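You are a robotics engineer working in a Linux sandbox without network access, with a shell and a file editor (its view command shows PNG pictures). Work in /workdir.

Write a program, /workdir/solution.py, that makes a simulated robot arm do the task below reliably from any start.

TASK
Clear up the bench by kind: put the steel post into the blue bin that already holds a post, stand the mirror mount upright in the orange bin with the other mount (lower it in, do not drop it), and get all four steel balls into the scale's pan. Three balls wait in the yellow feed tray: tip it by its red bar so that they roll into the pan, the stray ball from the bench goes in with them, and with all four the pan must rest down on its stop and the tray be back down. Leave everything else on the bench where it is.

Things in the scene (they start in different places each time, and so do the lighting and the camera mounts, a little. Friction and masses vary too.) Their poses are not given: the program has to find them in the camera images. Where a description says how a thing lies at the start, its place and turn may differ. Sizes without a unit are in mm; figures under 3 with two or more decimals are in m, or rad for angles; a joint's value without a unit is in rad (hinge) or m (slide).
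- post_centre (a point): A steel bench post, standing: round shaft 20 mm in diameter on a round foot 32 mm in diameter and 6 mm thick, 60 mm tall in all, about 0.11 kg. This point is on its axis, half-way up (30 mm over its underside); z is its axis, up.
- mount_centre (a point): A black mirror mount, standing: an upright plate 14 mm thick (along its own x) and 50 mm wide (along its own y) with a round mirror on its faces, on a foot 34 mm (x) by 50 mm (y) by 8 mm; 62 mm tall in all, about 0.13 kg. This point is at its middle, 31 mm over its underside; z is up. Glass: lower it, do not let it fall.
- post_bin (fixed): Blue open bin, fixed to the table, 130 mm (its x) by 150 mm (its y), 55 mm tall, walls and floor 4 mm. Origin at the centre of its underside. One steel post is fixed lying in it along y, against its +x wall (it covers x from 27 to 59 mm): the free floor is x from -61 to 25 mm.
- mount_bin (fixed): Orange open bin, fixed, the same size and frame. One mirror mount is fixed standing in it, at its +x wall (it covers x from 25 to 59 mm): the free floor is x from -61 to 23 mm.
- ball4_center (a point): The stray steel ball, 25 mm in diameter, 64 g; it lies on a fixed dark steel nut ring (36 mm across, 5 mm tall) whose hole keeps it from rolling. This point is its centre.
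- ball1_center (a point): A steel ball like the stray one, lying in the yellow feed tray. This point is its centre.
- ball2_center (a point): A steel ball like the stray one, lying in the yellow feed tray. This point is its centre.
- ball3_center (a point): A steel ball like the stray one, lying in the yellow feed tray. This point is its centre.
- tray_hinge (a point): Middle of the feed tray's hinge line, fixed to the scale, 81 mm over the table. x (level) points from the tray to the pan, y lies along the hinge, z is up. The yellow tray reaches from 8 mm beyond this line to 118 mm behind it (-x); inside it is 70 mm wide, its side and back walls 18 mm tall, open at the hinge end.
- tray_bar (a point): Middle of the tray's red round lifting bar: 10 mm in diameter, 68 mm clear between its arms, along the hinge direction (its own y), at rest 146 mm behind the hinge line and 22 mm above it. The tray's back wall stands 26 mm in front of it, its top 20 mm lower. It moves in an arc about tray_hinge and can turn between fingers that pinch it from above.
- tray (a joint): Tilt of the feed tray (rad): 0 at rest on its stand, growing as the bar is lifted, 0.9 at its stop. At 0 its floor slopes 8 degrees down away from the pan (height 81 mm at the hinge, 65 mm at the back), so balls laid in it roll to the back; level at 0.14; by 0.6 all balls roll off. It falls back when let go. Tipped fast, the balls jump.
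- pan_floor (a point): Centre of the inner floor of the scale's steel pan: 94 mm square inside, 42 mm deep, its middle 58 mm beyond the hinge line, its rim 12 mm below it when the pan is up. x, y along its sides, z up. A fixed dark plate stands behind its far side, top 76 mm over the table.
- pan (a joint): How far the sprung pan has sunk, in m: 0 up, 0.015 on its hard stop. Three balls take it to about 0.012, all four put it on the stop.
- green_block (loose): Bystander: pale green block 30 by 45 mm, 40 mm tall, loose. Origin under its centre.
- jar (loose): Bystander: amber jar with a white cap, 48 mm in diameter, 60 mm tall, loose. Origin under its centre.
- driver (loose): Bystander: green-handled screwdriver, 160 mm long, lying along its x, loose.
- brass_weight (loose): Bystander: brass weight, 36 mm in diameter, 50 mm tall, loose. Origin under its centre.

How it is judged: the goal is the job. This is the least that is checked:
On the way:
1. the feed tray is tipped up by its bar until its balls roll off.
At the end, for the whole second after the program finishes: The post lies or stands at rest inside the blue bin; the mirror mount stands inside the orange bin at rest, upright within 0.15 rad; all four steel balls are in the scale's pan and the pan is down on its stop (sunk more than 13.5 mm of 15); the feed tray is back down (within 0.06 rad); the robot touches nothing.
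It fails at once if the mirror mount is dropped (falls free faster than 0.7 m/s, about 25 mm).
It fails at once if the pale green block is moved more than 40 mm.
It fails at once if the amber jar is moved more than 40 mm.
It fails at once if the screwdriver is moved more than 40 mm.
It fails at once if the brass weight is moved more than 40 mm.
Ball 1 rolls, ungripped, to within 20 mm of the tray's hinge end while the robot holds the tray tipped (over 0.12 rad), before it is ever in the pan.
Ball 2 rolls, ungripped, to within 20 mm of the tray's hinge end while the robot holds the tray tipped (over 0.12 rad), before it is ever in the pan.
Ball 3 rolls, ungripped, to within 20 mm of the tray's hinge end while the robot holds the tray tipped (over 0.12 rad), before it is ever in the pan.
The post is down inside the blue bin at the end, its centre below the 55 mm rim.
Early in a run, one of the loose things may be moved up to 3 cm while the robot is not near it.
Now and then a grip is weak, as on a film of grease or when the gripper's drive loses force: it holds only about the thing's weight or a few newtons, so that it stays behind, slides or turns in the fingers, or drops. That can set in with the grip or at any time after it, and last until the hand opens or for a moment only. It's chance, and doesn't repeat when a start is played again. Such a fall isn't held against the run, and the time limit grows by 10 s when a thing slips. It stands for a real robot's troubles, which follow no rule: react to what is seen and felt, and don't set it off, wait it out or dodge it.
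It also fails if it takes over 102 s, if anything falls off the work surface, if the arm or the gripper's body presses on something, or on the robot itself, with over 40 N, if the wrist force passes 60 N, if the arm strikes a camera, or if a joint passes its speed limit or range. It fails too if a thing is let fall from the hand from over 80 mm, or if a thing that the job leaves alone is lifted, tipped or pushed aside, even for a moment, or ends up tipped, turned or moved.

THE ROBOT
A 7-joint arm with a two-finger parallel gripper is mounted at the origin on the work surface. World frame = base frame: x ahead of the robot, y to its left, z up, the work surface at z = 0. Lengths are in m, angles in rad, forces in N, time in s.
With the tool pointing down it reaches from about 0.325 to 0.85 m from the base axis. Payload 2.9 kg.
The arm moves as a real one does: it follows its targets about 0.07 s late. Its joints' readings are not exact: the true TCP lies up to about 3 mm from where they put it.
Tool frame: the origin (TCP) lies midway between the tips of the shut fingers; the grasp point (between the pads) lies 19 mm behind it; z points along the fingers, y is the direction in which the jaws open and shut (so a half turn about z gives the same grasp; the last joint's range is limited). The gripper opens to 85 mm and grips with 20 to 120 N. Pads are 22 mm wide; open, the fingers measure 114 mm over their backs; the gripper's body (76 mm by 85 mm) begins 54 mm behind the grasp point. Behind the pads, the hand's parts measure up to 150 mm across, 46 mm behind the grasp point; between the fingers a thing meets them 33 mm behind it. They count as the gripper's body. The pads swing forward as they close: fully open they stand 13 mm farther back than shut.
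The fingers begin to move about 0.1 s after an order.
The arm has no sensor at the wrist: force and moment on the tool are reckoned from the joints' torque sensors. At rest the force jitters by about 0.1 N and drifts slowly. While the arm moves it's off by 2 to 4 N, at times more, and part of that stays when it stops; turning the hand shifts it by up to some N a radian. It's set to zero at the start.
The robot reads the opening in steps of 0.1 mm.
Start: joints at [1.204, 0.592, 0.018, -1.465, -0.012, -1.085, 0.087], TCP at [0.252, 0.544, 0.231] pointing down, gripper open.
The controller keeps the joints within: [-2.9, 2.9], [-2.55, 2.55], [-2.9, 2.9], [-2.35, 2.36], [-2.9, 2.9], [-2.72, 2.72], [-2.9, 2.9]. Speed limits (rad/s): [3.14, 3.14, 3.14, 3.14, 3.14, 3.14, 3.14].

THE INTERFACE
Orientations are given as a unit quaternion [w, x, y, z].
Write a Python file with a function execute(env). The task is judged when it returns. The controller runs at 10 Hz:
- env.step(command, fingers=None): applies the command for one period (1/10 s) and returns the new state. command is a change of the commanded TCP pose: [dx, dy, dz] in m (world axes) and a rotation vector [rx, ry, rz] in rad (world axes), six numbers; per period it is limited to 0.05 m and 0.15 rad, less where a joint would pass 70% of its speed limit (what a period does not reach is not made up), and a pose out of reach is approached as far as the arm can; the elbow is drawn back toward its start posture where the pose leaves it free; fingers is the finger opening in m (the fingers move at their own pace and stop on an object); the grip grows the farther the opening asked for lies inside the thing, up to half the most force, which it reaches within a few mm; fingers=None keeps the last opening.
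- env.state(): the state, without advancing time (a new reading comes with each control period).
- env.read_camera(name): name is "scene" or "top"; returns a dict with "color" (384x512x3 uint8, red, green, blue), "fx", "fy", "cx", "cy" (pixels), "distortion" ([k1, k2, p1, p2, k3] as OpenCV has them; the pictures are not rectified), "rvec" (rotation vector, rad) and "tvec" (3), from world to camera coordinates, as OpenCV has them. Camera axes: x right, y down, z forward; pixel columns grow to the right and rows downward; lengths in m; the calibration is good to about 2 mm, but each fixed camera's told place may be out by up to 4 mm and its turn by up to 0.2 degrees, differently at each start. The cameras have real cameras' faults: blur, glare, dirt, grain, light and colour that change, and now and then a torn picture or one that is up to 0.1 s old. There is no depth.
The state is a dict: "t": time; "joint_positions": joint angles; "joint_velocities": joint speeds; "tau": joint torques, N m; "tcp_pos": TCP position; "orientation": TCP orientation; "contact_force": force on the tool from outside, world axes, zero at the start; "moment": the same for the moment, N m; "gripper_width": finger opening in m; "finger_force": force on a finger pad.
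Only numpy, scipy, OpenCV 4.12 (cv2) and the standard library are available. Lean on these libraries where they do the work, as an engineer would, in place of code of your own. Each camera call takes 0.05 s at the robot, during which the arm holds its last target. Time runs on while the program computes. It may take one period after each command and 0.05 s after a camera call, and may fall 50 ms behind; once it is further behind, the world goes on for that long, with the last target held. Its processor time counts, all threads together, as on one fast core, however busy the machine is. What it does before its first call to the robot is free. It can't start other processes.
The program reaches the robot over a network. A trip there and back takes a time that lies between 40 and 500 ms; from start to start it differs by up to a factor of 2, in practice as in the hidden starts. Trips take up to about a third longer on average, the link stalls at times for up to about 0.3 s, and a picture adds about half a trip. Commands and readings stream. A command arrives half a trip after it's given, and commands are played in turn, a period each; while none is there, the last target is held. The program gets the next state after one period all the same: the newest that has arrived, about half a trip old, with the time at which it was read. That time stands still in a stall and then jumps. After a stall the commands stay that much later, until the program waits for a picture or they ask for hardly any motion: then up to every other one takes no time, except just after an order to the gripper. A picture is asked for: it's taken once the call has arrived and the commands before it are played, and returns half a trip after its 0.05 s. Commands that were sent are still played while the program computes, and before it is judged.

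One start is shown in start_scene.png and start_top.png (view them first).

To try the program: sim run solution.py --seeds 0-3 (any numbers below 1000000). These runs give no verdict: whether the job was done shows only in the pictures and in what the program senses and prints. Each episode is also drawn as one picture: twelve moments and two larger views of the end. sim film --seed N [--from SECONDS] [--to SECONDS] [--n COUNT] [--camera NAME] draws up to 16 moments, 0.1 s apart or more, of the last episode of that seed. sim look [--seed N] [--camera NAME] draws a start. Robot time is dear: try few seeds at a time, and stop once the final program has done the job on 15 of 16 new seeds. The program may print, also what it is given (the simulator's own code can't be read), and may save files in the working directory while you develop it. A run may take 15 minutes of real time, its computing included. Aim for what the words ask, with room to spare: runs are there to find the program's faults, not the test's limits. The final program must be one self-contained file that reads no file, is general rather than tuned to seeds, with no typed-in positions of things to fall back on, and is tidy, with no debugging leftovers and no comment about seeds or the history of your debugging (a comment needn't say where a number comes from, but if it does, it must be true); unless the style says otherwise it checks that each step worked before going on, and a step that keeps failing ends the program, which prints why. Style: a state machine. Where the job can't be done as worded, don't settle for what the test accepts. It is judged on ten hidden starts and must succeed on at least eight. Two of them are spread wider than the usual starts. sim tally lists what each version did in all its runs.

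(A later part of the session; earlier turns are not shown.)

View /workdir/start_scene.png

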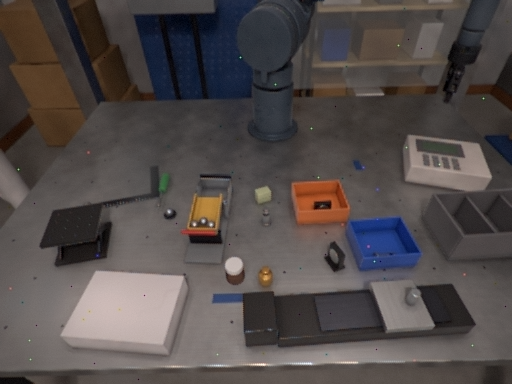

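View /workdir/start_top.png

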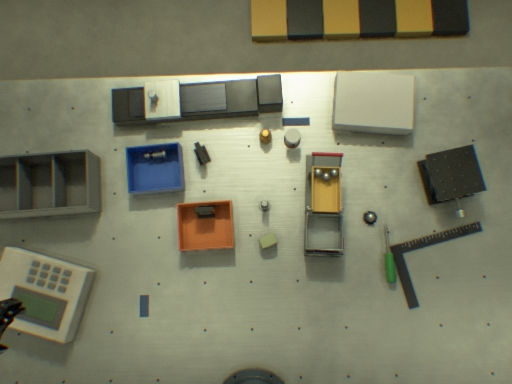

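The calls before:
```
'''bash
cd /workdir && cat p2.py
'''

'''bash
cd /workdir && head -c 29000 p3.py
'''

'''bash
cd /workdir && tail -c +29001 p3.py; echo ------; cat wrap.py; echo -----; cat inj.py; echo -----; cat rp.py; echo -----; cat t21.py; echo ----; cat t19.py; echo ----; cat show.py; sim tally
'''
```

```text


# ---------------------------------------------------------------- what is where

TOP_SHARE = np.array([0.43, 0.55, 0.0])  # of the two cameras' disagreement, put down to the top one


def bin_cues(views, colour):
    return [cue for view in views for cue in (Cue(view, colour), Cue(view, "light", 0.7, signed=False))]


def scale_cues(views):
    return [Cue(view, name, shapes=(shape,)) for view in views for name, shape in (("yellow", TRAY), ("red", RED_BAR))]


def seen_by_each(views, cues, guesses, reach):
    """Of the guessed poses the one that fits best, as each camera sees it: they disagree by some mm."""
    tries = [[search(cues([view]), guess, [guess.yaw], reach, 2 * MM) for view in views] for guess in guesses]
    best = max(tries, key=lambda pair: sum(found.score for found in pair))
    return [refine(cues([view]), found, 0.05) for view, found in zip(views, best)]


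def bin_guesses(views, colour):
    spot = colour_spots(views, colour, 35 * MM, 130 * MM)[0]
    return [Found(BIN, spot, yaw) for yaw in all_yaws(BIN, 0.125)]


def scale_guesses(views):
    """Frames under the tray's hinge, from the yellow tray and a red bar near it."""
    tray = colour_spots(views, "yellow", 80 * MM, 90 * MM)[0]
    bars = colour_spots(views, "red", (HINGE + BAR)[2], 40 * MM, 3, outside([Prism(tray, 0, np.zeros(2), 0)], 50 * MM)
                        & ~outside([Prism(tray, 0, np.zeros(2), 0)], 140 * MM))
    return [Found(TRAY, bar - rot_z(yaw) @ (BAR[0], 0, 0), yaw)
            for bar in bars for yaw in azimuth(tray - bar) + np.arange(-0.32, 0.33, 0.08)]


def facing_its_part(view, colour, found):
    """A bin, turned so that its +x side is where the thing fixed in it hides the colour."""
    fixed = mm(*[[(x, y, 20) for x in (36, 42, 48)] for y in range(-20, 21, 5)])
    here, opposite = (view.sample(colour, found.world(fixed * (side, 1, 1))).mean() for side in (1, -1))
    return replace(found, yaw=wrap(found.yaw + math.pi * (here > opposite)))


def assign(options, least=0.4):
    """For each name one of its fits, or None: the choice with the best total score and no place used twice."""
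    fits = [(row, found) for row, name in enumerate(options) for found in options[name]]
    if len(fits) < 2:
        return {name: best_of(found for found in options[name] if found.score > least) for name in options}
    places = fclusterdata([found.pos[:2] for _, found in fits], 30 * MM, "distance") - 1
    scores, best = np.zeros((len(options), places.max() + 1 + len(options))), {}
    scores[:, places.max() + 1:] = least
    for (row, found), place in zip(fits, places):
        if found.score > scores[row, place]:
            scores[row, place], best[row, place] = found.score, found
    return {name: best.get(pair) for name, pair in zip(options, zip(*linear_sum_assignment(scores, maximize=True)))}


class Bench:
    """What the cameras know of the bench."""

    def __init__(self, env):
        self.env = env
        self.offsets = np.zeros((2, 3))
        self.views, self.first, self.first_blobs = [], None, None
        self.scale, self.bins, self.ring = None, {}, None
        self.bystanders = []
        self.parts = dict.fromkeys(RESTING)
        self.handled = {}  # kind -> where the hand last took hold of it
        self.put_away = set()
        self.mirages = []  # places where the hand found nothing

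    def take_pictures(self, top=2, scene=1):
        self.views = [View([self.env.read_camera(name) for _ in range(count)], offset)
                      for name, count, offset in zip(("top", "scene"), (top, scene), self.offsets)]

    def find_fixtures(self):
        """Find the bins and the scale, and shift both cameras onto their mean idea of them."""
        views, colours = self.views, list(BIN_OF.values())
        cues = [scale_cues] + [partial(bin_cues, colour=colour) for colour in colours]
        guesses = [scale_guesses(views)] + [bin_guesses(views, colour) for colour in colours]
        seen = [seen_by_each(views, *fixture, 28 * MM) for fixture in zip(cues, guesses)]
        gaps = np.array([scene.pos - top.pos for top, scene in seen])
        gap = (np.median(gaps, axis=0) + gaps[0]) / 2
        if np.linalg.norm(gap) > 25 * MM or min(top.score + scene.score for top, scene in seen) < 0.7:
            return False
        self.offsets = np.array([gap * TOP_SHARE, gap * (TOP_SHARE - 1)])
        for view, offset in zip(views, self.offsets):
            view.eye = view.eye + offset
        self.scale, *bins = (refine(cue(views), replace(top, pos=top.pos + self.offsets[0]), 0.04)
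                             for cue, (top, _) in zip(cues, seen))
        self.bins = {colour: facing_its_part(views[0], colour, found) for colour, found in zip(colours, bins)}
        self.first = views[0]
        self.first_blobs = cv2.dilate(blob_map(self.first), np.ones((3, 3)))
        return True

    def footprints(self):
        return [Prism.of(self.scale, -165, 115, -52, 52, 76)] + [Prism.around(found, 0.0) for found in self.bins.values()]

    def obstacles(self, besides=None, open_pan=False):
        scale = self.scale
        prisms = [Prism.of(scale, *limits) for limits in
                  ((-122, 9, -40, 40, 100), (-152, -122, -43, 43, 108), (-8, 8, -52, 52, 88), (-105, -75, -50, 50, 68),
                   (-165, 9, -52, 52, 10), (105, 116, -52, 52, 76))]
        prisms += [Prism.of(scale, 9, 105, *side, 62) for side in (((-51, -47), (47, 51)) if open_pan else ((-51, 51),))]
        for colour, found in self.bins.items():
            prisms += [Prism.of(found, *wall, 55) for wall in
                       ((-65, -61, -75, 75), (61, 65, -75, 75), (-65, 65, -75, -71), (-65, 65, 71, 75))]
            prisms.append(Prism.of(found, 25, 61, -32, 32, 66 if colour == "orange" else 36))
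        others = [found for kind, found in self.parts.items() if found and kind != besides]
        return prisms + self.bystanders + [Prism.around(found) for found in others]

    def hidden(self, thing):
        """Whether the scale or a bin hides the lower part of a thing from the scene camera."""
        start = thing.world(thing.shape.middle * 0.6)
        ray = start + np.outer(np.linspace(0, 0.18, 40), self.views[1].eye - start)
        return any(prism.distance(ray).min() < 0 for prism in self.footprints())

    def cues(self, shape):
        """How a thing on the table is seen; the first cue is the one to seek it with."""
        top, scene = self.views
        if shape in (HANDLE, BLOCK):
            return [Cue(top, "green"), Cue(scene, "green", 0.4)]
        if shape is BRASS:
            return [Cue(top, "gold"), Cue(top, "light", 0.5, signed=False), Cue(scene, "gold")]
        if shape is JAR:
            return [Cue(top, "light", 1.0, (JAR, JAR_DIM)), Cue(scene, "light", 0.8, (JAR, JAR_DIM)),
                    Cue(scene, "orange", 0.5, (JAR_GLASS,))]
        if shape is POST:
            return [Cue(top, "light", 1.0, (POST, POST_BRIGHT_TOP)), Cue(scene, "light", 0.4, (POST_LIT, POST.solid()))]
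        if shape is POST_LYING:
            return [Cue(top, "light", signed=False), Cue(scene, "light", 0.5, signed=False)]
        return [Cue(top, "light"), Cue(scene, "light", 0.4, signed=False)]

    def fits(self, shapes, spots, keep=3, reach=16 * MM):
        """The likeliest fits on the table of each of the shapes near the spots."""
        fits = []
        for shape in shapes:
            cues = self.cues(shape)
            tries = [search(cues[:1], Found(shape, spot), all_yaws(shape, 0.35), reach, 2 * MM) for spot in spots]
            for found in sorted(tries, key=lambda found: -found.score)[:keep]:
                if self.hidden(found):
                    found = refine([cue for cue in cues if cue.view is self.views[0]], found, 0.18)
                    found.score *= 0.9
                else:
                    found = refine(cues, found, 0.18)
                fits.append(found)
        return fits

    def round_fits(self, shape, allowed, keep, cue_count=1):
        spots = peaks(sweep(self.cues(shape)[:cue_count], shape, allowed), keep, 20 * MM)
        return self.fits([shape], spots, keep, 4 * MM)

    def post_likeness(self, found):
        """The post is faint, so besides its outline: is its head lighter than the ring round it, on plain table?"""
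        def circle(radius, z):
            return self.views[0].sample("light", found.world(cylinder(radius, z, z))[None])[0]

        top, scene = self.cues(POST)
        found = search([top], found, [0.0], 4 * MM, 0.5 * MM)
        top, scene = found.score, search([scene], found, [0.0], 3 * MM, MM).score
        dip = circle(3, 59).mean() - np.min([circle(radius, 59) for radius in (9, 12, 15)], axis=0)
        return (top + 0.6 * max(scene, 0.3) - circle(30, 20).std()
                + min(dip.mean(), 0.2) + min(np.percentile(dip, 25), 0.15)) / 1.6

    def survey(self):
        """Find the bystanders and the parts that are not put away yet, in the newest pictures."""
        views, top = self.views, self.views[0]
        radius = np.hypot(PLAN[..., 0], PLAN[..., 1])
        table = outside(self.footprints(), 8 * MM) & (radius > 0.25)
        middle = table & (abs(PLAN[..., 1]) < 0.46)
        blobs = blob_map(top)

        green = colour_spots(views, "green", 25 * MM, 40 * MM, 3, middle) + colour_spots([top], "green", 25 * MM, 40 * MM, 3, middle)
        chosen = assign({"handle": self.fits([HANDLE], green[:2], 2), "block": self.fits([BLOCK], green, 5),
                         "brass": self.fits([BRASS], colour_spots(views, "gold", 30 * MM, 36 * MM, 3, middle))})
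        self.bystanders = [Prism.around(found) for found in chosen.values() if found]
        if chosen["handle"]:
            self.bystanders.append(Prism.of(chosen["handle"], -125, 125, -6, 6, 16))
        middle &= outside(self.bystanders, 14 * MM)

        untouched = [kind for kind in RESTING if kind not in self.handled]
        jars, options = self.round_fits(JAR, middle, 4, 2), {}
        middle &= (radius < 0.8) & (abs(PLAN[..., 1]) < 0.42) & outside(self.mirages, 0.0)
        if "ball" in untouched:
            options["ball"] = self.round_fits(BALL_ON_RING, middle, 3)
        if "mount" in untouched:
            options["mount"] = self.fits([MOUNT], peaks(blobs * middle, 12, 20 * MM))
        chosen = assign(options, 0.46)
        self.parts.update(chosen)
        self.ring = chosen.get("ball") or self.ring
        taken = self.bystanders + [Prism.around(found) for found in (*chosen.values(), self.ring) if found]

        options = {"jar": [jar for jar in jars if all(prism.sideways(jar.pos) > 12 * MM for prism in taken)]}
        if "post" in untouched:
            tape = cv2.blur(top.sample("blue", PLAN + 20 * MM * UP), (7, 7)) > 0.13
            fits = self.round_fits(POST, middle & outside(taken, 18 * MM) & ~tape, 8)
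            options["post"] = [replace(found, score=self.post_likeness(found)) for found in fits]
        chosen = assign(options, 0.48)
        taken += [Prism.around(found) for found in chosen.values() if found]
        jar = chosen.pop("jar")
        self.bystanders += [Prism.around(jar)] if jar else []
        self.parts.update(chosen)

        for kind in self.handled.keys() - self.put_away:
            self.parts[kind] = self.find_in_bins(kind) or self.find_on_table(
                kind, (blobs - 1.3 * self.first_blobs) * (table & outside(taken, 4 * MM)))

    def find_in_bins(self, kind):
        """A part that hides some of a bin's colour which the first picture showed."""
        grid = mm(*[[(x, y, 20) for x in range(-56, 57, 3)] for y in range(-66, 67, 3)])
        for colour, frame in self.bins.items():
            points = frame.world(grid)
            now, before = (cv2.GaussianBlur(view.sample(colour, points), (0, 0), 1.5) for view in (self.views[0], self.first))
            lost = before / np.median(before) - now / np.median(now)
            for other in self.put_away - {"ball"}:
                lost *= Prism.around(self.parts[other]).sideways(points) > 14 * MM
            self.lost = lost.max()
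            if lost.max() > 0.4:
                spot = np.average(points[lost > 0.3], axis=0, weights=lost[lost > 0.3]) * (1, 1, 0) + BIN_FLOOR * UP
                fits = []
                for shape in RESTING[kind]:
                    cues = [Cue(view, colour, weight, (shape.solid(),)) for view, weight in zip(self.views, (1.0, 0.001))]
                    fits.append(refine(cues, search(cues, Found(shape, spot), all_yaws(shape, 0.3), 18 * MM, 2 * MM), 0.15))
                self.binfits = fits
                return best_of(fits)
        return None

    def find_on_table(self, kind, novelty):
        """A part that lies where it was picked up, or where the first picture showed nothing."""
        spots = peaks(novelty * (novelty > 0.0), 3, 20 * MM) + [self.handled[kind] * (1, 1, 0)] * (kind != "ball")
        fits = self.fits(RESTING[kind], spots, 2, 24 * MM)
        self.dbg = [(f.shape.name, f.pos.round(3), round(f.yaw, 2), round(f.score, 2)) for f in fits], [(p.round(3), float(novelty[(PLAN == p).all(2)][0].round(4))) for p in peaks(novelty, 3, 20 * MM)]
        return best_of(found for found in fits if found.score > 0.5)

    def tray_is_down(self):
        bar = search([Cue(self.views[1], "red", shapes=(RED_BAR,))], self.scale, [self.scale.yaw], 20 * MM, MM)
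        return bar.score > 0.3 and apart(bar.pos, self.scale.pos) < 7 * MM

    def tray_is_empty(self):
        """Whether the yellow of the tray's floor is whole, where balls would come to rest."""
        floor = mm(*[[(x, y, 10) for x in range(-106, -30, 3)] for y in range(-24, 25, 3)]) @ rot_y(-TRAY_SLOPE).T + HINGE
        seen = [cv2.GaussianBlur(view.sample("yellow", self.scale.world(floor)), (0, 0), 1.2) for view in self.views]
        self.yellow = [float(x.min() / np.median(x)) for x in seen]
        return np.maximum(*[yellow / np.median(yellow) for yellow in seen]).min() > 0.45

    def glints_in_pan(self):
        """Strengths of the bright spots in the pan, strongest first: each ball shows one."""
        points = mm(*[[(x, y, 34) for y in range(-44, 45, 2)] for x in range(14, 105, 2)])
        light = cv2.GaussianBlur(self.views[0].sample("light", self.scale.world(points)), (0, 0), 1.5)
        xx, yy, xy = (cv2.Sobel(light, cv2.CV_32F, *order, scale=0.25) for order in ((2, 0), (0, 2), (1, 1)))
        peaked = (-(xx + yy) / 2 - np.hypot((xx - yy) / 2, xy))[2:-2, 2:-2]
        return np.sort(peaked[peaked >= cv2.dilate(peaked, np.ones((17, 17)))])[::-1]

    def ring_is_empty(self):
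        """Only the scene camera can tell; where it is hidden, the fingers have to."""
        full, empty = (search([Cue(self.views[1], "light")], replace(self.ring, shape=shape), [0.0], 3 * MM, MM).score
                       for shape in (BALL_ON_RING, RING))
        return empty > full - 0.08 and not self.hidden(self.ring)
```

```text


# ---------------------------------------------------------------- planning the hand's poses
# A pose is (x, y, z, yaw, tilt): the jaws stay level, and tilt turns the hand about their axis.

JAW_GAPS = ((13 * MM, 0.0), (9 * MM, 1.0))  # on each side of a thing going in, and what that costs
RELEASE = 14 * MM  # how much the fingers open to let go
SHOULDER = np.array([0.0, 0.0, 0.371])
WRIST_TO_TCP = 0.359
WRIST_REACH = (0.345, 0.84)


def hand_rotation(pose):
    return rot_z(pose[3]) @ rot_y(pose[4]) @ rot_x(math.pi)


def raised(pose, by):
    return pose + (0, 0, by, 0, 0)


def at_height(pose, z):
    return raised(pose, z - pose[2])


def flipped(pose):
    """The same grasp with the two fingers swapped."""
    return np.array([*pose[:3], pose[3] + math.pi, -pose[4]])


def unwound(pose):
    """The pose with its yaw nearest to the middle of the last joint's range."""
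    return np.array([*pose[:3], azimuth(pose) + wrap(pose[3] - azimuth(pose)), pose[4]])


def twist(pose):
    return abs(wrap(pose[3] - azimuth(pose)))


@cache
def hand_outline(opening):
    """Points on the outside of the gripper, in the tool frame."""
    half, back = opening / MM / 2, 13 * (opening / 0.085) ** 2
    levels = [(back + up, half, half + 14.5, 11) for up in (0, 12, 25)]
    levels += [(back + 38, half, half + 24, 15), (back + 51, 0, half + 32.5, 20), (73, 0, 42.5, 38),
               (75, 0, half / 3 + 60, 20), (95, 0, half / 3 + 60, 20), (100, 0, 42.5, 38), (140, 0, 45, 45)]
    return mm(*[(x, side * y, -up) for up, inner, outer, deep in levels for side in (-1, 1) for x in (-deep, 0, deep)
                for y in np.linspace(inner, outer, 2 + int((outer - inner) / 12))])


def hand_points(pose, opening):
    return hand_outline(opening) @ hand_rotation(pose).T + pose[:3]


def reachable(pose):
    """Whether the wrist is within reach, with the hand not bent outward past the forearm."""
    fingers = hand_rotation(pose)[:, 2]
    wrist = pose[:3] - WRIST_TO_TCP * fingers - SHOULDER
    outward = fingers[:2] @ wrist[:2] / np.linalg.norm(wrist[:2])
    return WRIST_REACH[0] < np.linalg.norm(wrist) < WRIST_REACH[1] and outward < 0.1


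@dataclass
class Hold:
    """The hand on a shape: the pose in the shape's frame, the size between the pads, and how much it is avoided."""
    shape: Shape
    pose: np.ndarray
    size: float
    opening: float
    cost: float

    def on(self, found):
        return np.array([*found.world(self.pose[:3]), found.yaw + self.pose[3], self.pose[4]])

    def upright(self, shape):
        """The same hold once the tumbled shape is stood up again."""
        turn = self.shape.turn.T @ hand_rotation(self.pose)
        yaw = azimuth(turn[:, 1]) + math.pi / 2
        fingers = rot_z(-yaw) @ turn[:, 2]
        point = (self.pose[:3] + self.shape.shift) @ self.shape.turn
        return replace(self, shape=shape, pose=np.array([*point, yaw, math.atan2(-fingers[0], -fingers[2])]))


def holds(shape):
    """The ways to take hold of a shape."""
    turns = np.arange(12) * math.pi / 12
    depths = ((18, 0.0), (30, 0.3), (41, 0.8))
    if shape is BALL_ON_RING or shape is BALL:
        ways = [(0, 0, 9 if shape is BALL_ON_RING else 5, yaw, 0, 25, 0) for yaw in turns]
    elif shape is POST:
        ways = [(0, 0, z, yaw, 0, 20, cost) for z, cost in depths for yaw in turns]
    elif shape is POST_LYING:
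        ways = [(0, 0, 5, 0, 0, 20, 0)]
    elif shape is MOUNT:
        ways = [(0, 0, z, 0, 0, 50, cost) for z, cost in depths]
        ways += [(0, y, z, math.pi / 2, 0, 14, cost + 0.5 + abs(y) / 20) for z, cost in depths for y in (0, -12, 12)]
    elif shape is MOUNT_ON_FACE:
        ways = [(-8, 0, 13, 0, 0.85, 50, 0), (-8, 0, 12, 0, 0.65, 50, 0.5), (0, 0, 5, 0, 0, 50, 3)]
    else:
        ways = [(-2, 0, 24, 0, 0.8, 14, 0), (-2, 0, 24, 0, 0.55, 14, 0.5), (4, 0, 15, 0, 0, 14, 3)]
    return [Hold(shape, np.array([*mm(x, y, z), yaw, tilt]), size * MM, size * MM + 2 * gap, cost + tight)
            for x, y, z, yaw, tilt, size, cost in ways for gap, tight in JAW_GAPS]


def crowding(gap):
    """The cost of coming this near to something."""
    return (max(0.0, 22 * MM - gap) / (8 * MM)) ** 2 + 20 * (gap < 5 * MM)


@dataclass
class Transfer:
    """One pick and place."""
    kind: str
    hold: Hold
    pick: np.ndarray
    place: np.ndarray
    load: np.ndarray  # points of the thing, in the tool frame
    to_goal: bool


def grid_spots(frame, xs, ys, z):
    """(point, cost) over a frame's floor; the first x and y are liked best."""
    return [(frame.world(mm(x, y, 0)) + z * UP, (abs(x - xs[0]) + abs(y - ys[0])) / 100) for x in xs for y in ys]


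def goal_spots(bench, kind):
    if kind != "ball":
        return bench.bins[BIN_OF[kind]].yaw, grid_spots(bench.bins[BIN_OF[kind]], (-19, -9), (0, -25, 25), BIN_FLOOR)
    above_balls = PAN_FLOOR[2] - 3 * PAN_SINK + 27 * MM
    return bench.scale.yaw, grid_spots(bench.scale, (58, 64), (0,), above_balls)


def table_spots(bench, found):
    """Free table near a thing, to turn it over on."""
    free = outside(bench.footprints() + bench.obstacles(), 60 * MM) & (abs(PLAN[..., 1]) < 0.33)
    free &= abs(np.hypot(PLAN[..., 0], PLAN[..., 1]) - 0.52) < 0.13
    nearness = free / (0.1 + np.linalg.norm(PLAN - found.pos, axis=2))
    points = PLAN[::12, ::12][nearness[::12, ::12] > 0]
    return [(spot, apart(spot, found.pos) * 3) for spot in sorted(points, key=lambda p: apart(p, found.pos))[:6]]


def best_place(hold, pick, start, spots, yaws, obstacles):
    """The least costly way to set a held thing down: (cost, pick pose, place pose), or None."""
    options = []
    for spot, cost in spots:
        for yaw in yaws:
            goal = Found(hold.shape, spot, yaw)
            place = hold.on(goal)
            if not reachable(place):
                continue
            pair = min((pick, place), (flipped(pick), flipped(place)), key=lambda pair: max(map(twist, pair)))
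            pair = [unwound(pose) for pose in pair]
            turning = abs(pair[1][3] - pair[0][3]) + 0.3 * abs(pair[0][3] - start[3]) + 5 * max(0.0, max(map(twist, pair)) - 1.9)
            points = np.vstack([hand_points(place, hold.size + RELEASE), goal.world(hold.shape.points)])
            gap = clearance(points, obstacles)
            if gap > 5 * MM:
                options.append((cost + 0.3 * turning + 0.5 * crowding(gap), *pair))
    return min(options, key=lambda option: option[0], default=None)


def plan_transfer(bench, kind, start):
    """How to get a part to its goal, or, if it lies badly, to a better place on the table."""
    found = bench.parts[kind]
    obstacles = bench.obstacles(kind)
    picks = []
    for hold in holds(found.shape):
        pick = hold.on(found)
        points = hand_points(pick, hold.opening)
        gap = clearance(points, obstacles)
        if gap > 0 and (reachable(pick) or not pick[4]):
            picks.append((hold.cost + crowding(gap) + 0.1 * abs(wrap(pick[3] - azimuth(pick), math.pi)), hold, pick))
    for _, hold, pick in sorted(picks, key=lambda option: option[0]):
        fallen = kind == "mount" and found.shape is not MOUNT
        after = hold.upright(MOUNT) if fallen and pick[4] else hold
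        tries = [] if fallen and not pick[4] else [(True, *goal_spots(bench, kind))]
        if fallen:
            tries.append((False, 0.0, table_spots(bench, found)))
        for to_goal, yaw, spots in tries:
            yaws = yaw - after.pose[3] + np.arange(8) * math.pi / 4
            if not to_goal and not pick[4]:
                spots, yaws = spots[:1], azimuth(spots[0][0]) + np.array([-1.2, 1.2]) if spots else []
            best = best_place(after, pick, start, spots, yaws, bench.obstacles(kind, open_pan=kind == "ball"))
            if best:
                _, pick, place = best
                load = (found.world(found.shape.points) - pick[:3]) @ hand_rotation(pick)
                return Transfer(kind, hold, pick, place, load, to_goal)
    raise Failure(f"there is no room to move the {kind}, which is {found.shape.name} at {found.pos.round(3)}")


def between(start, end, share):
    """A pose part of the way along a sweep round the robot's base."""
    pose = start + (end - start) * share
    angle = azimuth(start) + (azimuth(end) - azimuth(start)) * share
    radius = math.hypot(*start[:2]) * (1 - share) + math.hypot(*end[:2]) * share
    pose[:2] = radius * math.cos(angle), radius * math.sin(angle)
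    return pose


def carry_height(job, obstacles):
    """The lowest TCP height at which the hand and its load pass well clear of everything."""
    poses = [at_height(between(job.pick, job.place, share), 0.0) for share in np.linspace(0, 1, 30)]
    points = np.vstack([np.vstack([hand_points(pose, job.hold.size)[::3], job.load @ hand_rotation(pose).T + pose[:3]])
                        for pose in poses])
    needs = [20 * MM - points[:, 2].min(), job.pick[2] + 20 * MM, job.place[2] + 20 * MM]
    for prism in obstacles:
        over = prism.sideways(points) < 18 * MM
        if over.any():
            needs.append(prism.top + 24 * MM - points[over, 2].min())
    return max(needs)


# ---------------------------------------------------------------- moving

FREE_HEIGHT = 0.135  # for the empty hand, over everything
PARK_RADIUS, PARK_AZIMUTH, PARK_HEIGHT = 0.44, 1.2, 0.17  # beside the base, out of both cameras' way
START_TCP = np.array([0.252, 0.544, 0.231])
BUMP_FORCE = 30.0
# How far inside a thing the opening is asked for, for about 16 N on the pads. That holds ten times the weight,
# and lets a thing that touches down early slide in the fingers well below the wrist's force limit.
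BITE = {"bar": 0.9 * MM, "mount": 0.6 * MM, "post": 1.05 * MM, "ball": 2.0 * MM}


class Mishap(Exception):
    """A step went wrong in a way that another try may mend."""


def eased(duration, ramp):
    """Shares of a move, period by period, at an even speed with smooth ends."""
    speed = np.convolve(np.ones(max(1, math.ceil(duration / PERIOD))), np.hanning(ramp + 2)[1:-1])
    return np.cumsum(speed) / speed.sum()


def route(start, stops, speed, climbs, overlap=2):
    """Poses through a list of stops, one for each period, with the corners rounded."""
    legs, origin = [], start
    for end, climb in zip(stops, np.broadcast_to(climbs, len(stops))):
        swing = azimuth(end) - azimuth(start)
        length = np.linalg.norm(between(start, end, 0.51)[:2] - between(start, end, 0.49)[:2]) * 50
        duration = max(length / speed, abs(end[2] - start[2]) / climb, abs(end[3] - start[3]) / 1.2,
                       abs(end[3] - start[3] - swing) / 1.5, abs(end[4] - start[4]) / 0.7)
        if duration > 0.004:
            ramp = 5 if length > 0.1 else 3
            legs.append(np.diff([start] + [between(start, end, share) for share in eased(duration, ramp)], axis=0))
        start = end
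    steps = np.zeros((0, 5))
    for leg in legs:
        shared = min(overlap, len(steps) // 3, len(leg) // 3)
        leg[:shared] += steps[len(steps) - shared:]
        steps = np.vstack([steps[:len(steps) - shared], leg])
    return origin + np.cumsum(steps, axis=0)


class Arm:
    """The arm and its gripper. Readings come some periods late, so whatever may touch is done slowly."""

    def __init__(self, env):
        self.env = env
        self.state = env.state()
        self.fresh = True
        self.anchor()
        if np.linalg.norm(self.sent_pos - START_TCP) < 6 * MM:
            self.sent_pos = START_TCP
        self.pose = np.array([*self.sent_pos, azimuth(self.sent_turn.as_matrix()[:, 0]), 0.0])

    def anchor(self):
        """Take the reading as the pose that has been commanded so far."""
        self.sent_pos = np.array(self.state["tcp_pos"], float)
        self.sent_turn = Rotation.from_quat(np.roll(self.state["orientation"], -1))

    @property
    def force(self):
        return np.array(self.state["contact_force"], float)

    @property
    def width(self):
        return self.state["gripper_width"]

    @property
    def squeeze(self):
        return self.state["finger_force"]

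    def step(self, pose=None, fingers=None):
        self.pose = self.pose if pose is None else np.array(pose)
        move = self.pose[:3] - self.sent_pos
        turn = (Rotation.from_matrix(hand_rotation(self.pose)) * self.sent_turn.inv()).as_rotvec()
        move *= min(1.0, 0.05 / (np.linalg.norm(move) + 1e-12))
        turn *= min(1.0, 0.15 / (np.linalg.norm(turn) + 1e-12))
        self.sent_pos, self.sent_turn = self.sent_pos + move, Rotation.from_rotvec(turn) * self.sent_turn
        before, self.state = self.state["t"], self.env.step([*move, *turn], fingers)
        self.fresh = self.state["t"] > before

    def follow(self, poses, fingers=None, watch=None):
        for pose in poses:
            self.step(pose, fingers)
            fingers = None
            if watch:
                watch()

    def go(self, *stops, speed=0.45, climb=0.25, fingers=None, watch=None):
        self.follow(route(self.pose, stops, speed, climb), fingers, watch)

    def wait(self, until, least, most, fingers=None, watch=None):
        """Hold still for some new readings, until a condition holds. Returns whether it did."""
        readings = 0
        for _ in range(most + 10):
            before = self.state
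            self.step(fingers=fingers)
            fingers = None
            readings += self.fresh
            if watch:
                watch()
            if self.fresh and readings >= least and until(before):
                return True
            if readings >= most:
                break
        return False

    def pause(self, readings, fingers=None, watch=None):
        self.wait(lambda _: True, readings, readings, fingers, watch)

    def settle(self, watch=None):
        """Wait for the arm to arrive, and make up whatever the controller left out of the last moves."""
        def arrived(_):
            turned = Rotation.from_quat(np.roll(self.state["orientation"], -1)) * self.sent_turn.inv()
            return np.linalg.norm(self.state["tcp_pos"] - self.pose[:3]) < 4.5 * MM and turned.magnitude() < 0.03

        for _ in range(3):
            if self.wait(arrived, 2, 14, watch=watch):
                return
            self.anchor()
        raise Mishap(f"the arm does not reach {self.pose.round(3)}")

    def grip(self, size, bite):
        """Close on a thing, the last stretch slowly, as a fast close locks in a high force."""
        self.pause(2, size + 4 * MM)
        for opening in (size + 2 * MM, size + MM, size):
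            self.step(fingers=opening)
        for extra in (0.0, 0.4 * MM, 0.9 * MM):
            if self.wait(lambda _: self.squeeze > 9, 3, 7, size - bite - extra):
                return abs(self.width - size) < 4 * MM
        return False

    def open(self, opening):
        start = self.width
        self.wait(lambda _: self.squeeze < 1 and self.width > min(start + 3 * MM, opening - MM), 1, 15, opening)

    def guard(self):
        """A watch that objects when the tool's force has changed much from what it is now."""
        start = self.force

        def watch():
            if np.linalg.norm(self.force - start) > BUMP_FORCE:
                raise Mishap("the hand ran into something")
        return watch

    def park(self):
        angle = PARK_AZIMUTH
        height = max(self.pose[2], FREE_HEIGHT)
        self.go(at_height(self.pose, height),
                np.array([PARK_RADIUS * math.cos(angle), PARK_RADIUS * math.sin(angle), PARK_HEIGHT,
                          angle + np.clip(self.pose[3] - azimuth(self.pose), -1.2, 1.2), 0.0]))


# ---------------------------------------------------------------- the job

class State(Enum):
    FIND_FIXTURES = auto()
    PINCH_BAR = auto()
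    TIP_TRAY = auto()
    INSPECT = auto()
    PICK = auto()
    CARRY = auto()
    SET_DOWN = auto()
    BACK_OFF = auto()
    DONE = auto()


class Job:
    """The state machine. Each state's method does its step, checks it, and returns the next state."""

    MAX_TRIES = 4
    TIP_ANGLE = 0.64
    BAR_DEPTH = 12 * MM  # of the fingertips below the bar's axis

    def __init__(self, env):
        self.arm, self.bench = Arm(env), Bench(env)
        self.tries = Counter()
        self.transfer, self.lift = None, 0.0
        self.guard = None
        self.failed, self.trouble = None, "none"

    def run(self):
        state = State.FIND_FIXTURES
        while state is not State.DONE:
            try:
                state = getattr(self, state.name.lower())()
            except Mishap as mishap:
                self.failed, self.trouble = state, str(mishap)
                self.say(f"{state.name}: {mishap}")
                state = State.BACK_OFF
        self.say("done")

    def say(self, text):
        print(f"{self.arm.state['t']:5.1f} s  {text}")

    def count_try(self, step):
        self.tries[step] += 1
        if self.tries[step] > self.MAX_TRIES:
            raise Failure(f"{step} failed {self.MAX_TRIES} times (last mishap: {self.trouble})")

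    def find_fixtures(self):
        self.count_try("finding the bins and the scale")
        self.bench.take_pictures(2, 2)
        return State.PINCH_BAR if self.bench.find_fixtures() else State.FIND_FIXTURES

    def pinch_bar(self):
        """The bar does not give way, so the fingers creep shut and the hand moves over to the pad that touches first."""
        self.count_try("tipping the tray")
        arm, scale = self.arm, self.bench.scale
        pose = np.array([*scale.world(HINGE + BAR - self.BAR_DEPTH * UP), scale.yaw + math.pi / 2, 0.0])
        pose = min(unwound(pose), unwound(flipped(pose)), key=lambda option: abs(option[3] - arm.pose[3]))
        opening = BAR_SIZE + 20 * MM
        arm.go(at_height(pose, FREE_HEIGHT), fingers=opening)
        arm.settle()
        arm.go(pose, climb=0.1, watch=arm.guard())
        opening -= 6 * MM
        arm.pause(4, opening, arm.guard())
        along, rest, guard = rot_z(scale.yaw)[:, 0], arm.force, arm.guard()
        while opening > BAR_SIZE - BITE["bar"]:
            if arm.fresh:
                opening = max(opening - MM, BAR_SIZE - BITE["bar"])
            arm.step(fingers=opening)
            push = (arm.force - rest) @ along
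            if arm.squeeze > 2 and arm.width > BAR_SIZE + MM and abs(push) > 3:
                shift = math.copysign((arm.width - BAR_SIZE) / 2, push)
                arm.step(arm.pose + (*(shift * along), 0, 0))
                arm.pause(4)
        if not arm.wait(lambda _: arm.squeeze > 5 and arm.width < BAR_SIZE + MM, 2, 10, watch=guard):
            raise Mishap("the bar is not between the fingers")
        return State.TIP_TRAY

    def tip_tray(self):
        """Lead the bar up its arc, let the balls roll off, and lead it back down."""
        arm, scale = self.arm, self.bench.scale
        start, guard = arm.pose, arm.guard()
        angle = self.TIP_ANGLE + 0.05 * (self.tries["tipping the tray"] - 1)

        def watch():
            guard()
            if arm.squeeze < 1:
                raise Mishap("the bar slipped out of the fingers")

        def arc(tilts):
            return [start + (*(rot_z(scale.yaw) @ (rot_y(tilt) @ BAR - BAR)), 0, 0) for tilt in tilts]

        arm.follow(arc(angle * eased(2.6, 5)), watch=watch)
        arm.pause(6, watch=watch)
        arm.follow(arc(angle + (0.012 - angle) * eased(1.5, 6)), watch=watch)
        arm.pause(2)
        arm.open(BAR_SIZE + 18 * MM)
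        self.say("tipped the tray")
        return State.INSPECT

    def inspect(self):
        """Look at the whole bench, and choose the first thing that is still undone."""
        bench = self.bench
        self.arm.park()
        self.arm.pause(2)
        bench.take_pictures()
        if not bench.tray_is_empty():
            self.trouble = "balls stayed in the tray"
            return State.PINCH_BAR
        bench.survey()
        for kind in RESTING:
            if kind in bench.put_away or self.is_put_away(kind):
                bench.put_away.add(kind)
            elif bench.parts[kind] is None:
                self.count_try(f"finding the {kind}")
                return State.INSPECT
            else:
                self.count_try(f"moving the {kind}")
                self.transfer = plan_transfer(bench, kind, self.arm.pose)
                return State.PICK
        if not bench.tray_is_down():
            self.count_try("seeing the tray back down")
            return State.INSPECT
        return State.DONE

    def is_put_away(self, kind):
        bench, found = self.bench, self.bench.parts[kind]
        if kind == "ball":
            return kind in bench.handled and found is None and bench.ring_is_empty()
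        if found is None or Prism.around(bench.bins[BIN_OF[kind]], 0.0).sideways(found.pos) > 0:
            return False
        return kind == "post" or found.shape is MOUNT

    def pick(self):
        arm, job = self.arm, self.transfer
        found = self.bench.parts[job.kind]
        self.say(f"picking up the {job.kind}, {found.shape.name} at {found.pos.round(3)}")
        arm.go(at_height(job.pick, FREE_HEIGHT), fingers=job.hold.opening)
        arm.settle()
        self.guard = arm.guard()
        near = min(FREE_HEIGHT, found.pos[2] + found.shape.high[2] + 45 * MM)
        arm.go(at_height(job.pick, near), job.pick, climb=[0.16, 0.09], watch=self.guard)
        arm.pause(1, watch=self.guard)
        self.bench.handled[job.kind] = found.pos
        self.lift = carry_height(job, self.bench.obstacles(job.kind))
        for _ in range(2):
            if arm.grip(job.hold.size, BITE[job.kind]):
                return State.CARRY
            felt = f"{arm.squeeze:.1f} N at {arm.width / MM:.1f} mm"
            if arm.squeeze < 0.1:
                break
            self.say(f"poor grip on the {job.kind} ({felt}); gripping again")
            arm.open(job.hold.opening)
            arm.go(raised(arm.pose, 2 * MM * (arm.pose[2] < 12 * MM)))
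        arm.open(job.hold.opening)
        raise Mishap(f"no grip on the {job.kind} ({felt})")

    def watch_load(self):
        if self.arm.squeeze < 0.1:
            raise Mishap(f"the {self.transfer.kind} slipped out of the fingers")

    def carry(self):
        arm, job = self.arm, self.transfer

        def watch():
            self.watch_load()
            if arm.state["tcp_pos"][2] > job.pick[2] + 5 * MM:
                self.guard()

        arm.go(at_height(arm.pose, self.lift), at_height(job.place, self.lift), speed=0.33, climb=[0.16, 0.16], watch=watch)
        arm.settle(watch)
        return State.SET_DOWN

    def set_down(self):
        """Lower the thing to within a hair of the floor; if it has slid and touches early, it slides back."""
        arm, job = self.arm, self.transfer
        arm.go(raised(job.place, 14 * MM), raised(job.place, MM), climb=[0.09, 0.035], watch=self.watch_load)
        arm.pause(2)
        arm.open(job.hold.size + RELEASE)
        return State.INSPECT

    def back_off(self):
        """After a mishap: keep a thing that is still held and go higher with it; else let go and look again."""
        arm = self.arm
        arm.pause(1)
        if self.failed is State.CARRY and arm.squeeze > 0.1:
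            self.count_try(f"carrying the {self.transfer.kind}")
            arm.pose = np.array([*arm.state["tcp_pos"], *arm.pose[3:]])
            self.lift += 30 * MM
            arm.go(at_height(arm.pose, self.lift))
            arm.pause(4)
            return State.CARRY
        if self.failed is not State.PICK:
            arm.open(arm.width + RELEASE)
        return State.INSPECT


def execute(env):
    try:
        Job(env).run()
    except Failure as failure:
        print(f"giving up: {failure}")
```

```text
------


import pickle as _pk, time as _tm, traceback as _tb
class _Log:
    def __init__(s,env): s.env=env; s.log=[]; s.pics=[]; s.job=None
    def state(s): return s.env.state()
    def step(s,c,f=None):
        st=s.env.step(c,f); s.log.append((s.job.arm.pose.copy(),f,st)); return st
    def read_camera(s,n):
        d=dict(s.env.read_camera(n)); s.pics.append({**d,'name':n,'t':s.env.state()['t']}); return d
def execute(env):
    e=_Log(env); j=e.job=Job(e); marks=[]
    for st in State:
        n=st.name.lower()
        if hasattr(j,n):
            def mk(f,n):
                def g(): marks.append((len(e.log),len(e.pics),n,j.transfer and j.transfer.kind)); return f()
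                return g
            setattr(j,n,mk(getattr(j,n),n))
    if '_inject' in globals(): _inject(j,e)
    try: j.run()
    except Failure as f: print('giving up:',f)
    except Exception: print(_tb.format_exc())
    finally:
        name='/workdir/runs/r%d.pkl'%(_tm.time_ns()//1000%10**9); _pk.dump((e.log,e.pics,marks),open(name,'wb')); print(name)
-----

def _inject(j,e):
    import random
    rnd=random.Random(_tm.time_ns()); plan={k:rnd.randint(*SPAN) for k in KINDS}; print('inject',plan); carry=j.carry; step=e.step; st={'n':None}
    def c():
        st['n']=plan.pop(j.transfer.kind,None)
        try: return carry()
        finally: st['n']=None
    def s(cmd,f=None):
        if st['n'] is not None:
            st['n']-=1
            if st['n']==0: f=j.transfer.hold.size+.0012
        return step(cmd,f)
    j.carry=c; e.step=s
-----
from t7 import *
import glob
def looks(path):
    log,pics,marks=pickle.load(open(path,'rb'))
    idx=[m[1] for m in marks]+[len(pics)]
    out=[(m,pics[a:b]) for m,a,b in zip(marks,idx,idx[1:]) if b>a]
    b=Bench(Env(out[0][1])); b.take_pictures(2,2); b.find_fixtures()
    for m,p in out[1:]:
        b.env=Env(p); b.take_pictures(sum(x['name']=='top' for x in p),sum(x['name']=='scene' for x in p)); yield b,m,p
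def ends(files,out='/tmp/e.png',n=3):
    ims=[]
    for f in files:
        im=cv2.imread(f); im=np.hstack([im[735:1060,70:480],im[800:1060,730:1140].repeat(1,0)[:0].reshape(0,410,3)[:0].reshape(325,0,3),cv2.resize(im[810:1010,750:1120],(600,325))]).copy()
        cv2.putText(im,f.split('_')[-1][:-4],(5,20),0,.7,(0,0,255),2); ims.append(im)
    cv2.imwrite(out,mont(ims,2))
-----
from rp import *
from t2 import crop
# replay with the state machine's bookkeeping, showing every look after a part has been handled
ims=[]
for f in sys.argv[1:]:
    print('#',f); last=None
    log,pics,marks=pickle.load(open(f,'rb')); n=0
    for b,m,p in looks(f):
        i=marks.index(m); prev=marks[:i]
        k=next((x[3] for x in prev[::-1] if x[2] in('pick','inspect') and x[2]=='pick'),None) if prev[-1][2]!='inspect' else None
        if k:
            b.handled[k]=b.parts[k].pos if b.parts[k] else b.handled[k]; last=k; n=0
            for o in RESTING:
                if o==k: break
                b.put_away.add(o)
        b.dbg=b.binfits=None; b.survey(); n+=1
        if last and n<3:
            x=b.parts[last]; print('%.1f'%p[0]['t'],last,x and (x.shape.name,x.pos.round(3),round(x.yaw,2),round(x.score,2)),'lost %.2f'%b.lost,b.dbg or '',[(q.shape.name,round(q.score,2)) for q in b.binfits or []],(b.glints_in_pan()[:6]*1000).round())
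            c=x.pos if x else b.dbg[1][0][0] if b.dbg[1] else b.handled[last]
            for v in b.views: ims+=[crop(v,[],c+(0,0,.02),48,5),crop(v,[x] if x else [],c+(0,0,.02),48,5)]
save('/tmp/a.png',mont(ims,8))
----
from rp import *
lab=pickle.load(open('lab.pkl','rb')); M=[]
from multiprocessing import Pool
def one(s):
    b=Bench(Env(load(s))); b.take_pictures(2,2); b.find_fixtures(); b.take_pictures()
    pl=b.post_likeness; L=[]
    b.post_likeness=lambda f:(L.append((pl(f),f.pos)),pl(f))[1]
    b.survey(); e={k:round(apart(f.pos,lab[s][k])*1000) if f else 99 for k,f in b.parts.items()}
    if max(e.values())>9 or len(b.bystanders)<5: print('BAD',s,e,len(b.bystanders))
    t=max([x for x,p in L if apart(p,lab[s]['post'])<.012]+[0]); f=max(((x,p[:2].round(2).tolist()) for x,p in L if apart(p,lab[s]['post'])>.012))
    im=draw(b,res=.003); cv2.putText(im,str(s),(5,20),0,.7,(255,0,0),2)
    return (round(float(t-f[0]),2),s,round(float(t),2),f[1]),im
R=Pool(4).map(one,range(64)); print(sorted(r[0] for r in R)[:8]); print(sorted(r[0][2] for r in R)[:5])
save('/tmp/b.png',mont([r[1][:160] for r in R],6))
----
import pickle,numpy as np,sys
np.set_printoptions(precision=1,suppress=True,linewidth=200)
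log,pics,marks=pickle.load(open(sys.argv[1],'rb')); want=sys.argv[2:]; M={}
for i,_,n,k in marks: M[i]=(n,k)
cur=None;w=85
for i,(P,f,s) in enumerate(log):
    if f is not None: w=f*1000
    if i in M: cur=M[i]; print('==',cur,'%.1f'%s['t'])
    if cur[0] in want or f'{cur[0]}:{cur[1]}' in want: print('%.2f'%s['t'],P[:3]*1000,(s['tcp_pos']-P[:3])*1000,s['contact_force'],'%.1f %.1f %.1f'%(w,s['gripper_width']*1000,s['finger_force']))
version 1, cap.py: 32 runs, on seeds 0-31; peak wrist force 0 N, highest fall 0 mm, largest shift of a thing to be left alone 0 mm
version 2, exp1.py: 1 runs, on seeds 0; peak wrist force 52 N, highest fall 0 mm, largest shift of a thing to be left alone 0 mm
version 3, cap.py: 32 runs, on seeds 32-63; peak wrist force 0 N, highest fall 0 mm, largest shift of a thing to be left alone 0 mm
version 4, devsol.py: 2 runs, on seeds 0-1; peak wrist force 61 N, highest fall 76 mm, largest shift of a thing to be left alone 0 mm
version 5, exp2.py: 2 runs, on seeds 1-2; peak wrist force 60 N, highest fall 0 mm, largest shift of a thing to be left alone 0 mm
version 6, devsol.py: 4 runs, on seeds 1-4; peak wrist force 27 N, highest fall 74 mm, largest shift of a thing to be left alone 0 mm
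version 7, injsol.py: 4 runs, on seeds 5-8; peak wrist force 22 N, highest fall 78 mm, largest shift of a thing to be left alone 0 mm
The program as it stands hasn't run.
```

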